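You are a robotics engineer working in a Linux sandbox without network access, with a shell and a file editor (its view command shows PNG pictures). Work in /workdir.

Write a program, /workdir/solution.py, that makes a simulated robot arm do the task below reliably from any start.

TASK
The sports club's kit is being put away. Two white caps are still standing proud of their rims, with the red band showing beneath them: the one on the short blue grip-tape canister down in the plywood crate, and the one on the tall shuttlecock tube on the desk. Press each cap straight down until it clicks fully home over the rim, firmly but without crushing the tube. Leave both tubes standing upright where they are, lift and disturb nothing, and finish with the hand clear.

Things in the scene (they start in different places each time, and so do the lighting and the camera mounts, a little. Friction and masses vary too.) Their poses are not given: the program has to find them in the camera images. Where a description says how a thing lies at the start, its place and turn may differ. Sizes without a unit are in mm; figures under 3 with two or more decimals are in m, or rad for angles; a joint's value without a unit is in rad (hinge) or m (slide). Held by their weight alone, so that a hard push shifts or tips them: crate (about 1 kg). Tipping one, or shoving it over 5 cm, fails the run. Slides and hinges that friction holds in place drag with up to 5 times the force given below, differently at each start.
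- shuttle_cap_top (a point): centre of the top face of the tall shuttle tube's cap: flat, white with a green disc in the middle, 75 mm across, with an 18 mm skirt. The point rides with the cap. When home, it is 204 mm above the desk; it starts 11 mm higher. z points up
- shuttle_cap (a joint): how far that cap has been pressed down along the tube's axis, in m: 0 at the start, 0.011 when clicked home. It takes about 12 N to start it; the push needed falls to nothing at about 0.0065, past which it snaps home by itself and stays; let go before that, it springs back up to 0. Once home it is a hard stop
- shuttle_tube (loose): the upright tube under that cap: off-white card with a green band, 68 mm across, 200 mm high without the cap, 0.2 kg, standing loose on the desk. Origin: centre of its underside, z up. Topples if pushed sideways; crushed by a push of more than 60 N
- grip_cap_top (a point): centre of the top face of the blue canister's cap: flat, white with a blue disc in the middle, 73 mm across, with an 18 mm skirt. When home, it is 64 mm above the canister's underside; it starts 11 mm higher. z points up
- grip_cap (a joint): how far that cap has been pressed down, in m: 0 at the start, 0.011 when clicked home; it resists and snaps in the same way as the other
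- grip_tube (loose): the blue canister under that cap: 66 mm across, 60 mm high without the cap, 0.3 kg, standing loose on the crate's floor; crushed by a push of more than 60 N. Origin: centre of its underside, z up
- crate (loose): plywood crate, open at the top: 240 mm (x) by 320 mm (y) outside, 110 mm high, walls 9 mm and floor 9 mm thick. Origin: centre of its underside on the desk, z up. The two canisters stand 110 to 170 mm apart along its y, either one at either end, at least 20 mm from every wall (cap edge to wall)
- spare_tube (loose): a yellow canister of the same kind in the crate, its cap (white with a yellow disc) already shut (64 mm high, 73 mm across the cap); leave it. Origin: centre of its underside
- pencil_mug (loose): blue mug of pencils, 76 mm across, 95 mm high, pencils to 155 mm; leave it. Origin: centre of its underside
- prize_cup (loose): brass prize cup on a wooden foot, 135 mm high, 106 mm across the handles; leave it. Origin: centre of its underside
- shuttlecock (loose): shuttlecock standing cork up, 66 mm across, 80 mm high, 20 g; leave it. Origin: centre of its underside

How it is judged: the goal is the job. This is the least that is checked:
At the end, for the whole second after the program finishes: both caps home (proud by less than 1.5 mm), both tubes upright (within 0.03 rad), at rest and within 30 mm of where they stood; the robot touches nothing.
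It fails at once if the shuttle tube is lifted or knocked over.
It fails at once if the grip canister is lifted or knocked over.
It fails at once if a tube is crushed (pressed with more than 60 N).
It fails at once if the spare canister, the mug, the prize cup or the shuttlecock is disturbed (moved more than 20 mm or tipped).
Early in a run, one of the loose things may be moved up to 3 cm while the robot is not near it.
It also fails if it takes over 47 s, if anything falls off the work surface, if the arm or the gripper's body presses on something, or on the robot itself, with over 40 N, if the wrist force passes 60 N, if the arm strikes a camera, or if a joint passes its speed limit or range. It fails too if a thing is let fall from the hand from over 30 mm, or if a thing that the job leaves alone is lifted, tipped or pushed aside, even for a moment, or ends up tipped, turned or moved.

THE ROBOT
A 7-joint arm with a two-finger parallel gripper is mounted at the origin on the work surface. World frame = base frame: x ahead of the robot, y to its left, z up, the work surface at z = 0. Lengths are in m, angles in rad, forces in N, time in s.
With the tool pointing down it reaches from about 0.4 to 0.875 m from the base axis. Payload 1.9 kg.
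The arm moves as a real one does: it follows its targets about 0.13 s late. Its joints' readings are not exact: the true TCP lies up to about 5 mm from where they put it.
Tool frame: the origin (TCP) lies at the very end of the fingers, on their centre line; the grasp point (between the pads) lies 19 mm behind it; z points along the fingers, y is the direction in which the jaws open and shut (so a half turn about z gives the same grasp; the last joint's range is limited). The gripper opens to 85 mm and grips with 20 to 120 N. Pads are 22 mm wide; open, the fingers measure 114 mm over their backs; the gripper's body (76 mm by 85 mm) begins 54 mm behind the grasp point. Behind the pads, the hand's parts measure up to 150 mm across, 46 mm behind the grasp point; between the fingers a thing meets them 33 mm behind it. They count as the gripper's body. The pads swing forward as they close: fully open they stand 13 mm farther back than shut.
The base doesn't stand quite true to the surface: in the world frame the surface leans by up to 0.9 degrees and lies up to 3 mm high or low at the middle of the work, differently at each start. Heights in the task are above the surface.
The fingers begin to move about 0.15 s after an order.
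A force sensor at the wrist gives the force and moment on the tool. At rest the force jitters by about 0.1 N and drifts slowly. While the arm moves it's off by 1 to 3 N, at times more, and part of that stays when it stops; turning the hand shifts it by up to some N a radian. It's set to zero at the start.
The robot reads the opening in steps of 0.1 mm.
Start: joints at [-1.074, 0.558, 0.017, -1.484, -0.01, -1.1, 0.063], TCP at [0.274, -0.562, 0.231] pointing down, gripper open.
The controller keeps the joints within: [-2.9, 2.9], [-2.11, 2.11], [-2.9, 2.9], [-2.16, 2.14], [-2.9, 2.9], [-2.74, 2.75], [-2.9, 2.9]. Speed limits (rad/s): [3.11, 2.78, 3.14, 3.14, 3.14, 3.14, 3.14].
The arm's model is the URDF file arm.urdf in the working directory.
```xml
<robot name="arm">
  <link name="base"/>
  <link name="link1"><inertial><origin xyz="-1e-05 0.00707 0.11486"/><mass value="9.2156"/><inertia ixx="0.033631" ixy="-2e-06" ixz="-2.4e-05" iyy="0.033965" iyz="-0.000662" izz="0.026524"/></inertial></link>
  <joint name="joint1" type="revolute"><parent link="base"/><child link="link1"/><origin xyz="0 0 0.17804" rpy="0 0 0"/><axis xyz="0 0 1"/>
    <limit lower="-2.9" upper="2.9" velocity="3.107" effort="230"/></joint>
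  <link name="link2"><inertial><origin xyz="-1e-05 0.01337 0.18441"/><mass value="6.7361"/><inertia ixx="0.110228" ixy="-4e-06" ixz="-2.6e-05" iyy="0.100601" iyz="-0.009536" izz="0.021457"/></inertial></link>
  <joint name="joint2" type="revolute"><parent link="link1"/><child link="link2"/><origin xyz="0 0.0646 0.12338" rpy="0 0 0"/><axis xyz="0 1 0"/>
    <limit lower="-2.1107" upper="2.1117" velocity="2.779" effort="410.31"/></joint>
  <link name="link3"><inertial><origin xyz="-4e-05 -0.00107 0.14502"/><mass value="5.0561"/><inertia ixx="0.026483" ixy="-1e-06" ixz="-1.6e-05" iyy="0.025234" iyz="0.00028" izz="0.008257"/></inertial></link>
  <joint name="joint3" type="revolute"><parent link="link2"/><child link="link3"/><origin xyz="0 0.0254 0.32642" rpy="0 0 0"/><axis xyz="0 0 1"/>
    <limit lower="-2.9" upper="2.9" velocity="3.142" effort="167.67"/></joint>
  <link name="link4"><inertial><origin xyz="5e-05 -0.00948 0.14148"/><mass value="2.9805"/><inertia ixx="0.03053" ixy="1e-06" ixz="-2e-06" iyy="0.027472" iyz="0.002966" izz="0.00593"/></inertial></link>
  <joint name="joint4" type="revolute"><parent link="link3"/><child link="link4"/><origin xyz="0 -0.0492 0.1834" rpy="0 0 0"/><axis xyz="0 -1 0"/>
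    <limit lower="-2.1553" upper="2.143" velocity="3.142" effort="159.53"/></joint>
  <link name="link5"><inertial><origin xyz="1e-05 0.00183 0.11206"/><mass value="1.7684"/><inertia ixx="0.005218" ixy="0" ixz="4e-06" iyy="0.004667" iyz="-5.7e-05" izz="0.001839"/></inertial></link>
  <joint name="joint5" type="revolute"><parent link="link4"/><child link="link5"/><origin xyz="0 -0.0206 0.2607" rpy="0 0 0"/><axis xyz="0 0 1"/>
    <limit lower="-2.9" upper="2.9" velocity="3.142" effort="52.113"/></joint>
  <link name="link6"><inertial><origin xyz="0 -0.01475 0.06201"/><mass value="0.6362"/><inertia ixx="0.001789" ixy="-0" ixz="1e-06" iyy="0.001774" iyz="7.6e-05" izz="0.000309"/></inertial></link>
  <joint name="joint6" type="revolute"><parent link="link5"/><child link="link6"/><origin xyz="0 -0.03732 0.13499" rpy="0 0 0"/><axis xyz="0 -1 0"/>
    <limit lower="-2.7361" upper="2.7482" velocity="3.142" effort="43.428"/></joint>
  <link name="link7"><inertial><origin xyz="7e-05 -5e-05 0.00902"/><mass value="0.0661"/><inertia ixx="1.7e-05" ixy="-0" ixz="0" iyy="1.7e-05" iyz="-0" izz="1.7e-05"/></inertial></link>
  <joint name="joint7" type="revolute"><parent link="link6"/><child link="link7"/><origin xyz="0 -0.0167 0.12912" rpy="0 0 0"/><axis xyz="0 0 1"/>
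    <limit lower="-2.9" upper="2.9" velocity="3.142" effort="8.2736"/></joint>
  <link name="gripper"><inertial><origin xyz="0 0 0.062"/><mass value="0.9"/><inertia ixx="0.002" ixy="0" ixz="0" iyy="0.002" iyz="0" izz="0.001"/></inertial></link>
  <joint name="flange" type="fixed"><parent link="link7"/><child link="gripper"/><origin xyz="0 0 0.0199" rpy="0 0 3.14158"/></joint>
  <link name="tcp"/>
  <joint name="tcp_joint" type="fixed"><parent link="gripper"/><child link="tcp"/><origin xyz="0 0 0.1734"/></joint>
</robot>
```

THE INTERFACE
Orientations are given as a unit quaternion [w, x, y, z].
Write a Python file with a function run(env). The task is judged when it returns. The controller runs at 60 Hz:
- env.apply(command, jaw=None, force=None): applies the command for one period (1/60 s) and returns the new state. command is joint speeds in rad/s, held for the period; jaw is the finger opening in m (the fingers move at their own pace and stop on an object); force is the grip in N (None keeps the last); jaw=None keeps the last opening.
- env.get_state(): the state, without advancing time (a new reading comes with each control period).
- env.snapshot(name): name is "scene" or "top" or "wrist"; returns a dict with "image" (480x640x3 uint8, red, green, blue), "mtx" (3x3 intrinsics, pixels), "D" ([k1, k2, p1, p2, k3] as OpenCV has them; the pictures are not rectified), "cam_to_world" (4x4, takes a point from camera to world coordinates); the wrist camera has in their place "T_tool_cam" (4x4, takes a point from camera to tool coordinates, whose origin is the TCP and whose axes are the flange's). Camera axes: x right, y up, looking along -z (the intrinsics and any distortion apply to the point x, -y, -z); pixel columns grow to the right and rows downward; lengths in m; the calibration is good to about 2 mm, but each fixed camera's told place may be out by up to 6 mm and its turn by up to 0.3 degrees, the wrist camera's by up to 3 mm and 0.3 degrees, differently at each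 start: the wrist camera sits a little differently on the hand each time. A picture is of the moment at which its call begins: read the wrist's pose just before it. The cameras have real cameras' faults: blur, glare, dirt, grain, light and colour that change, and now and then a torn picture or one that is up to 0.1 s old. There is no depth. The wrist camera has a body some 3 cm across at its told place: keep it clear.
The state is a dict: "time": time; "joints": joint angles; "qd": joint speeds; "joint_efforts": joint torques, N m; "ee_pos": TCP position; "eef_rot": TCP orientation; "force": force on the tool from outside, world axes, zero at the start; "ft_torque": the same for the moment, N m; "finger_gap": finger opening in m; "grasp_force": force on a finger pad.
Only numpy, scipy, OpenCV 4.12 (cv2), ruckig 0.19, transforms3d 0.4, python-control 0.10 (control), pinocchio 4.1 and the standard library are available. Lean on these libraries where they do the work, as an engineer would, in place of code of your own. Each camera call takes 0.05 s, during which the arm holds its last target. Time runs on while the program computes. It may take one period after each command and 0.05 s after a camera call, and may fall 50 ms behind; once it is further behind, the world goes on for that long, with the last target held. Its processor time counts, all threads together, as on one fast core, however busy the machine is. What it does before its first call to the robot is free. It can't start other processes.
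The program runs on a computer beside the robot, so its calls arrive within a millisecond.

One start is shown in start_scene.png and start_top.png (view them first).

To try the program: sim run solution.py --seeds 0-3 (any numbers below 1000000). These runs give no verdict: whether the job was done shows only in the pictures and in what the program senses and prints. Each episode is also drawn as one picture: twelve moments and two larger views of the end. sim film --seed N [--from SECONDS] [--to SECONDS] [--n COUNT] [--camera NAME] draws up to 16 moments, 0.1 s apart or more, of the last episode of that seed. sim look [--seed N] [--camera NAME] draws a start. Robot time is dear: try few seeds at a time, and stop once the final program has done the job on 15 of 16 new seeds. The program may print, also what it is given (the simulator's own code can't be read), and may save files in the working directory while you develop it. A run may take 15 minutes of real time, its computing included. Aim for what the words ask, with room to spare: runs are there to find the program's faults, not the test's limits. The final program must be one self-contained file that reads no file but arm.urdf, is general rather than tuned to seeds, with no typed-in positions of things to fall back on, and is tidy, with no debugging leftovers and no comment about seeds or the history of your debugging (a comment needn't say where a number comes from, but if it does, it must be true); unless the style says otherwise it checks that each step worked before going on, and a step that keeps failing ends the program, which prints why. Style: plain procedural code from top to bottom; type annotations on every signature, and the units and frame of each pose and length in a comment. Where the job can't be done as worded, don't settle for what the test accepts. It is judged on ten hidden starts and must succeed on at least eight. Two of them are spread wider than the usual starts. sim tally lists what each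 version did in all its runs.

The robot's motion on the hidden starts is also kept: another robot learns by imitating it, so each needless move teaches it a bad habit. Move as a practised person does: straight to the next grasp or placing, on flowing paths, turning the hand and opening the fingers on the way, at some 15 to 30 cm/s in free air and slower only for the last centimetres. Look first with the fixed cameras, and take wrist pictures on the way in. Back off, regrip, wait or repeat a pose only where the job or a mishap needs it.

View /workdir/start_scene.png

View /workdir/start_top.png

```bash
cd /workdir; ls -la; sim --help; nproc; python -V
```

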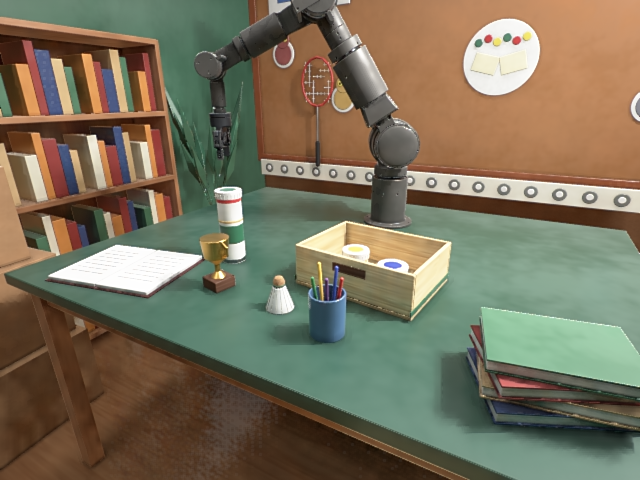

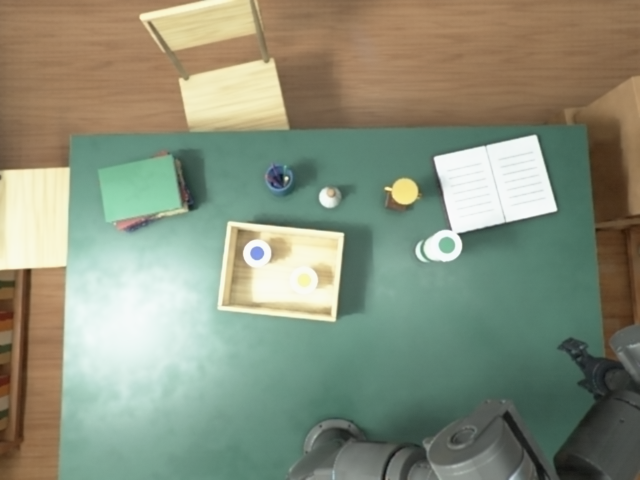

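```text
total 656
drwxr-xr-x  3 agent agent   4096 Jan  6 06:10 .
drwxr-xr-x 23 root  root    4096 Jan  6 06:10 ..
-rw-r--r--  1 agent agent   3485 Jan  1  1970 arm.urdf
drwxr-xr-x  2 agent agent   4096 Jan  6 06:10 pics
-rw-r--r--  1 agent agent 361810 Jan  1  1970 start_scene.png
-rw-r--r--  1 agent agent 290128 Jan  1  1970 start_top.png
usage: sim [-h] {run,look,film,tally} ...

positional arguments:
  {run,look,film,tally}

options:
  -h, --help            show this help message and exit
4
Python 3.13.15
```

```bash
cd /workdir; for c in run look film tally; do sim $c --help; done; ls pics; for s in 1 2 3 4 5 6; do sim look --seed $s --camera top; done; sim look --seed 1 --camera wrist
```

```text
usage: sim run [-h] [--seeds SEEDS] [--film] program

positional arguments:
  program

options:
  -h, --help     show this help message and exit
  --seeds SEEDS
  --film
usage: sim look [-h] [--seed SEED] [--camera CAMERA]

options:
  -h, --help       show this help message and exit
  --seed SEED
  --camera CAMERA
usage: sim film [-h] [--seed SEED] [--from START] [--to STOP] [--n N]
                [--camera CAMERA]

options:
  -h, --help       show this help message and exit
  --seed SEED
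  --from START
  --to STOP
  --n N
  --camera CAMERA
usage: sim tally [-h] [program]

positional arguments:
  program

options:
  -h, --help  show this help message and exit
picture: /workdir/pics/look_1.png
picture: /workdir/pics/look_2.png
picture: /workdir/pics/look_3.png
picture: /workdir/pics/look_4.png
picture: /workdir/pics/look_5.png
picture: /workdir/pics/look_6.png
picture: /workdir/pics/look_7.png
```

```bash
cd /workdir; python -c "
import cv2,numpy as np
I=[cv2.imread(f'pics/look_{i}.png') for i in range(1,8)]
print([i.shape for i in I])
cv2.imwrite('m.png',np.vstack([np.hstack(I[:3]),np.hstack(I[3:6])]))"
```

View /workdir/m.png

View /workdir/pics/look_7.png

```text
[(480, 640, 3), (480, 640, 3), (480, 640, 3), (480, 640, 3), (480, 640, 3), (480, 640, 3), (480, 640, 3)]
```

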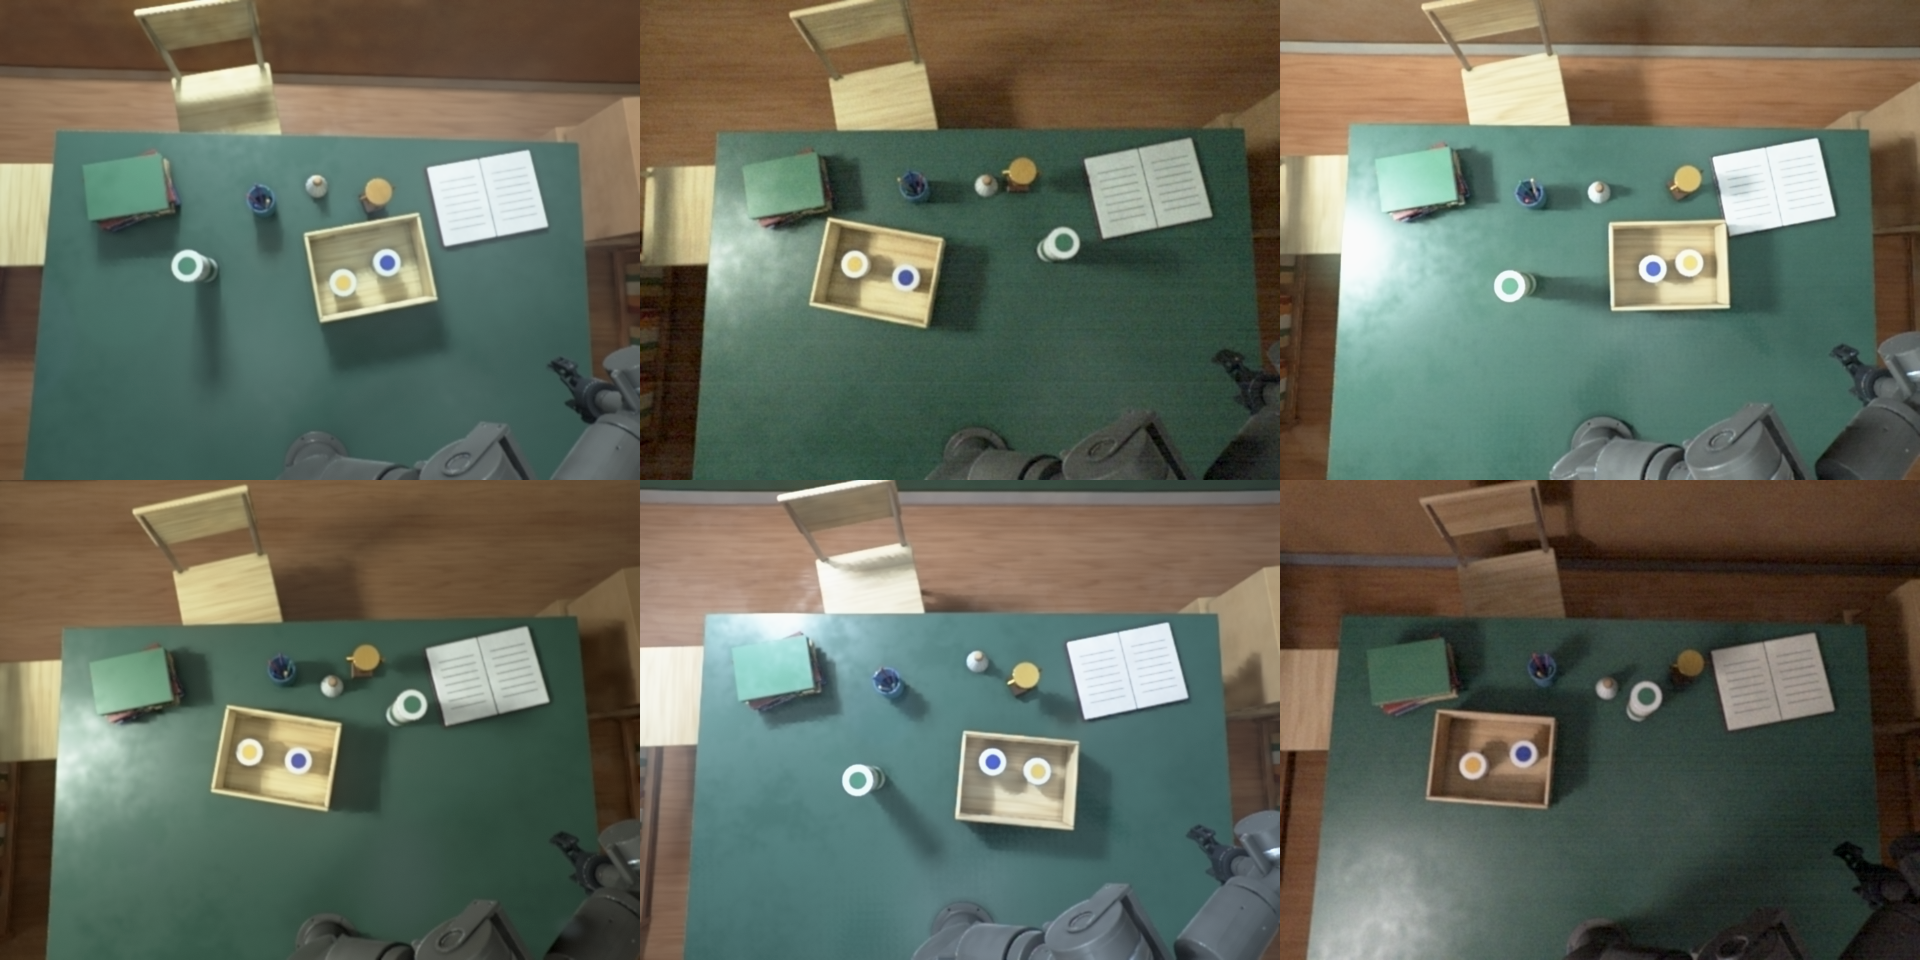

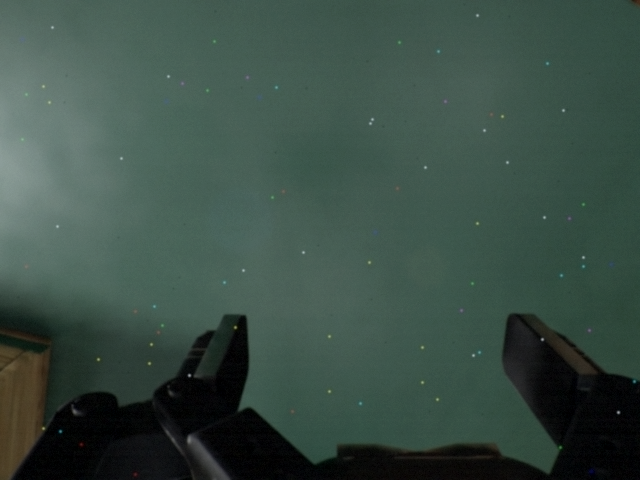

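```bash
cd /workdir; mkdir -p data; cat > probe.py <<'E'
import numpy as np, pickle, time, os
def run(env):
    s=env.get_state()
    d={n:env.snapshot(n) for n in("top","scene","wrist")}
    np.set_printoptions(precision=4,suppress=True)
    print(s)
    for n in d: print(n,{k:v for k,v in d[n].items() if k!='image'})
    for i in range(60):
        s=env.apply(np.zeros(7),jaw=0.0)
        if i%6==0: print(s['time'],s['finger_gap'],s['force'],s['ee_pos'])
    d['w2']=env.snapshot('wrist')
    pickle.dump(d,open(f'data/probe_{time.time_ns()}.pk','wb'))
E
sim run probe.py --seeds 0-1; ls data pics
```

```text
seed 0: ran (2.5 s)
  peaks (forces smoothed over 0.04 s; joint_speed as a share of its limit): {'wrist_N': 0.11, 'joint_speed': 0.0}
  printed:
    {'time': 0.0, 'joints': array([-1.0738,  0.5589,  0.0174, -1.4848, -0.0102, -1.0996,  0.0626]), 'qd': array([-0.0015, -0.0007, -0.0011, -0.    ,  0.0006,  0.0017,  0.0001]), 'joint_efforts': array([ -0.3247, -77.1328,  -2.4242,  15.0586,  -0.7299,   0.0118,
             0.0492]), 'ee_pos': array([ 0.2739, -0.5614,  0.2304]), 'eef_rot': array([-0.0004,  0.8481, -0.5299, -0.0007]), 'force': array([0., 0., 0.]), 'ft_torque': array([-0.0028, -0.0018, -0.0042]), 'grasp_force': 0.0, 'finger_gap': 0.08540999999999999}
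    top {'mtx': array([[438.3467,   0.    , 319.5   ],
           [  0.    , 438.3467, 239.5   ],
           [  0.    ,   0.    ,   1.    ]]), 'D': array([-0.05,  0.06,  0.  ,  0.  ,  0.  ]), 'cam_to_world': array([[ 0.011 ,  0.9934, -0.1146,  0.4795],
           [-0.9999,  0.01  , -0.0098,  0.0071],
           [-0.0086,  0.1147,  0.9934,  1.2936],
           [ 0.    ,  0.    ,  0.    ,  1.    ]])}
    scene {'mtx': array([[380.1,   0. , 319.6],
           [  0. , 380.1, 242.3],
           [  0. ,   0. ,   1. ]]), 'D': array([0., 0., 0., 0., 0.]), 'cam_to_world': array([[-0.4766, -0.3194,  0.819 ,  1.376 ],
           [ 0.879 , -0.19  ,  0.4374,  0.4255],
           [ 0.0159,  0.9284,  0.3713,  0.4878],
           [ 0.    ,  0.    ,  0.    ,  1.    ]])}
    wrist {'mtx': array([[432.4,   0. , 320.5],
           [  0. , 432.2, 239.9],
           [  0. ,   0. ,   1. ]]), 'D': array([-0.028 ,  0.0185,  0.    ,  0.    ,  0.    ]), 'T_tool_cam': array([[ 0.0006,  0.9612,  0.2758,  0.0704],
           [ 1.    , -0.0005, -0.0004, -0.0203],
           [-0.0002,  0.2758, -0.9612, -0.1419],
           [ 0.    ,  0.    ,  0.    ,  1.    ]])}
    0.1667 0.08540999999999999 [0.0634 0.1645 0.282 ] [ 0.2739 -0.5615  0.2311]
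    0.2667 0.08540999999999999 [-0.0522 -0.0919 -0.025 ] [ 0.274  -0.5615  0.2313]
    0.3667 0.07761 [-0.11   -0.088  -0.0715] [ 0.274  -0.5615  0.2313]
    0.4667 0.06383 [-0.1236 -0.0277  0.039 ] [ 0.274  -0.5615  0.2313]
    0.5667 0.04901 [-0.095  -0.1805 -0.0932] [ 0.274  -0.5615  0.2313]
    0.6667 0.03354 [-0.1431  0.0378  0.021 ] [ 0.2739 -0.5615  0.2313]
    0.7667 0.01755 [-0.1292 -0.0896 -0.0697] [ 0.274  -0.5615  0.2313]
    0.8667 0.00208 [-0.0682 -0.0607 -0.1863] [ 0.274  -0.5615  0.2313]
    0.9667 0.0 [-0.116  -0.1796  0.0016] [ 0.274  -0.5615  0.2313]
    1.0667 0.0 [-0.0618  0.0201  0.0477] [ 0.274  -0.5615  0.2313]
seed 1: ran (2.5 s)
  peaks (forces smoothed over 0.04 s; joint_speed as a share of its limit): {'wrist_N': 0.11, 'joint_speed': 0.0}
  printed:
    {'time': 0.0, 'joints': array([-1.0738,  0.5589,  0.0174, -1.4848, -0.0102, -1.0996,  0.0626]), 'qd': array([-0.0012, -0.0004,  0.0014,  0.0017,  0.0007,  0.0003,  0.0004]), 'joint_efforts': array([  0.4777, -77.0567,  -2.1328,  15.1001,  -0.6512,   0.0269,
             0.0483]), 'ee_pos': array([ 0.2739, -0.5614,  0.2304]), 'eef_rot': array([-0.0004,  0.848 , -0.5299, -0.0007]), 'force': array([0., 0., 0.]), 'ft_torque': array([ 0.0042, -0.0095,  0.0028]), 'grasp_force': 0.0, 'finger_gap': 0.08540999999999999}
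    top {'mtx': array([[438.3467,   0.    , 319.5   ],
           [  0.    , 438.3467, 239.5   ],
           [  0.    ,   0.    ,   1.    ]]), 'D': array([-0.05,  0.06,  0.  ,  0.  ,  0.  ]), 'cam_to_world': array([[ 0.0146,  0.9942, -0.1064,  0.4943],
           [-0.9995,  0.0173,  0.0247,  0.0396],
           [ 0.0264,  0.1059,  0.994 ,  1.2743],
           [ 0.    ,  0.    ,  0.    ,  1.    ]])}
    scene {'mtx': array([[380.1,   0. , 319.6],
           [  0. , 380.1, 242.3],
           [  0. ,   0. ,   1. ]]), 'D': array([0., 0., 0., 0., 0.]), 'cam_to_world': array([[-0.5061, -0.3315,  0.7963,  1.3659],
           [ 0.8624, -0.1796,  0.4733,  0.4507],
           [-0.0139,  0.9262,  0.3767,  0.4726],
           [ 0.    ,  0.    ,  0.    ,  1.    ]])}
    wrist {'mtx': array([[432.4,   0. , 320.5],
           [  0. , 432.2, 239.9],
           [  0. ,   0. ,   1. ]]), 'D': array([-0.028 ,  0.0185,  0.    ,  0.    ,  0.    ]), 'T_tool_cam': array([[ 0.0006,  0.9612,  0.2758,  0.0704],
           [ 1.    , -0.0005, -0.0004, -0.0203],
           [-0.0002,  0.2758, -0.9612, -0.1419],
           [ 0.    ,  0.    ,  0.    ,  1.    ]])}
    0.1667 0.08540999999999999 [-0.0604  0.5372  0.3793] [ 0.2739 -0.5615  0.2311]
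    0.2667 0.08540999999999999 [-0.0637  0.0699 -0.0301] [ 0.2739 -0.5615  0.2313]
    0.3667 0.07761 [ 0.0541  0.0026 -0.0577] [ 0.2739 -0.5615  0.2313]
    0.4667 0.06383 [-0.0474  0.1638  0.0714] [ 0.2739 -0.5615  0.2313]
    0.5667 0.04901 [-0.0023  0.1059  0.0303] [ 0.2739 -0.5615  0.2313]
    0.6667 0.03354 [-0.1399  0.1155 -0.0185] [ 0.2739 -0.5615  0.2313]
    0.7667 0.01755 [0.0098 0.1182 0.0036] [ 0.2739 -0.5615  0.2313]
    0.8667 0.00208 [-0.0063  0.0427  0.0022] [ 0.2739 -0.5615  0.2313]
    0.9667 0.0 [-0.0683  0.129  -0.0289] [ 0.2739 -0.5615  0.2313]
    1.0667 0.0 [-0.0244  0.063  -0.039 ] [ 0.2739 -0.5615  0.2313]
seed 0 drawn, picture: /workdir/pics/film_2_0.png
seed 1 drawn, picture: /workdir/pics/film_2_1.png
2 run
data:
probe_1799215890093770660.pk
probe_1799215893076738226.pk

pics:
film_2_0.png
film_2_1.png
look_1.png
look_2.png
look_3.png
look_4.png
look_5.png
look_6.png
look_7.png
```

```bash
cd /workdir; python -c "
import cv2,numpy as np,pickle,glob
R=[]
for f in sorted(glob.glob('data/probe*')):
  d=pickle.load(open(f,'rb'))
  t=d['top']['image']
  R.append(np.hstack([d['scene']['image'],cv2.resize(t[160:340,160:400] if len(R) else t[160:340,230:470],(640,480),interpolation=cv2.INTER_CUBIC),d['w2']['image']])[...,::-1])
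cv2.imwrite('m.png',np.vstack(R))"
```

View /workdir/m.png

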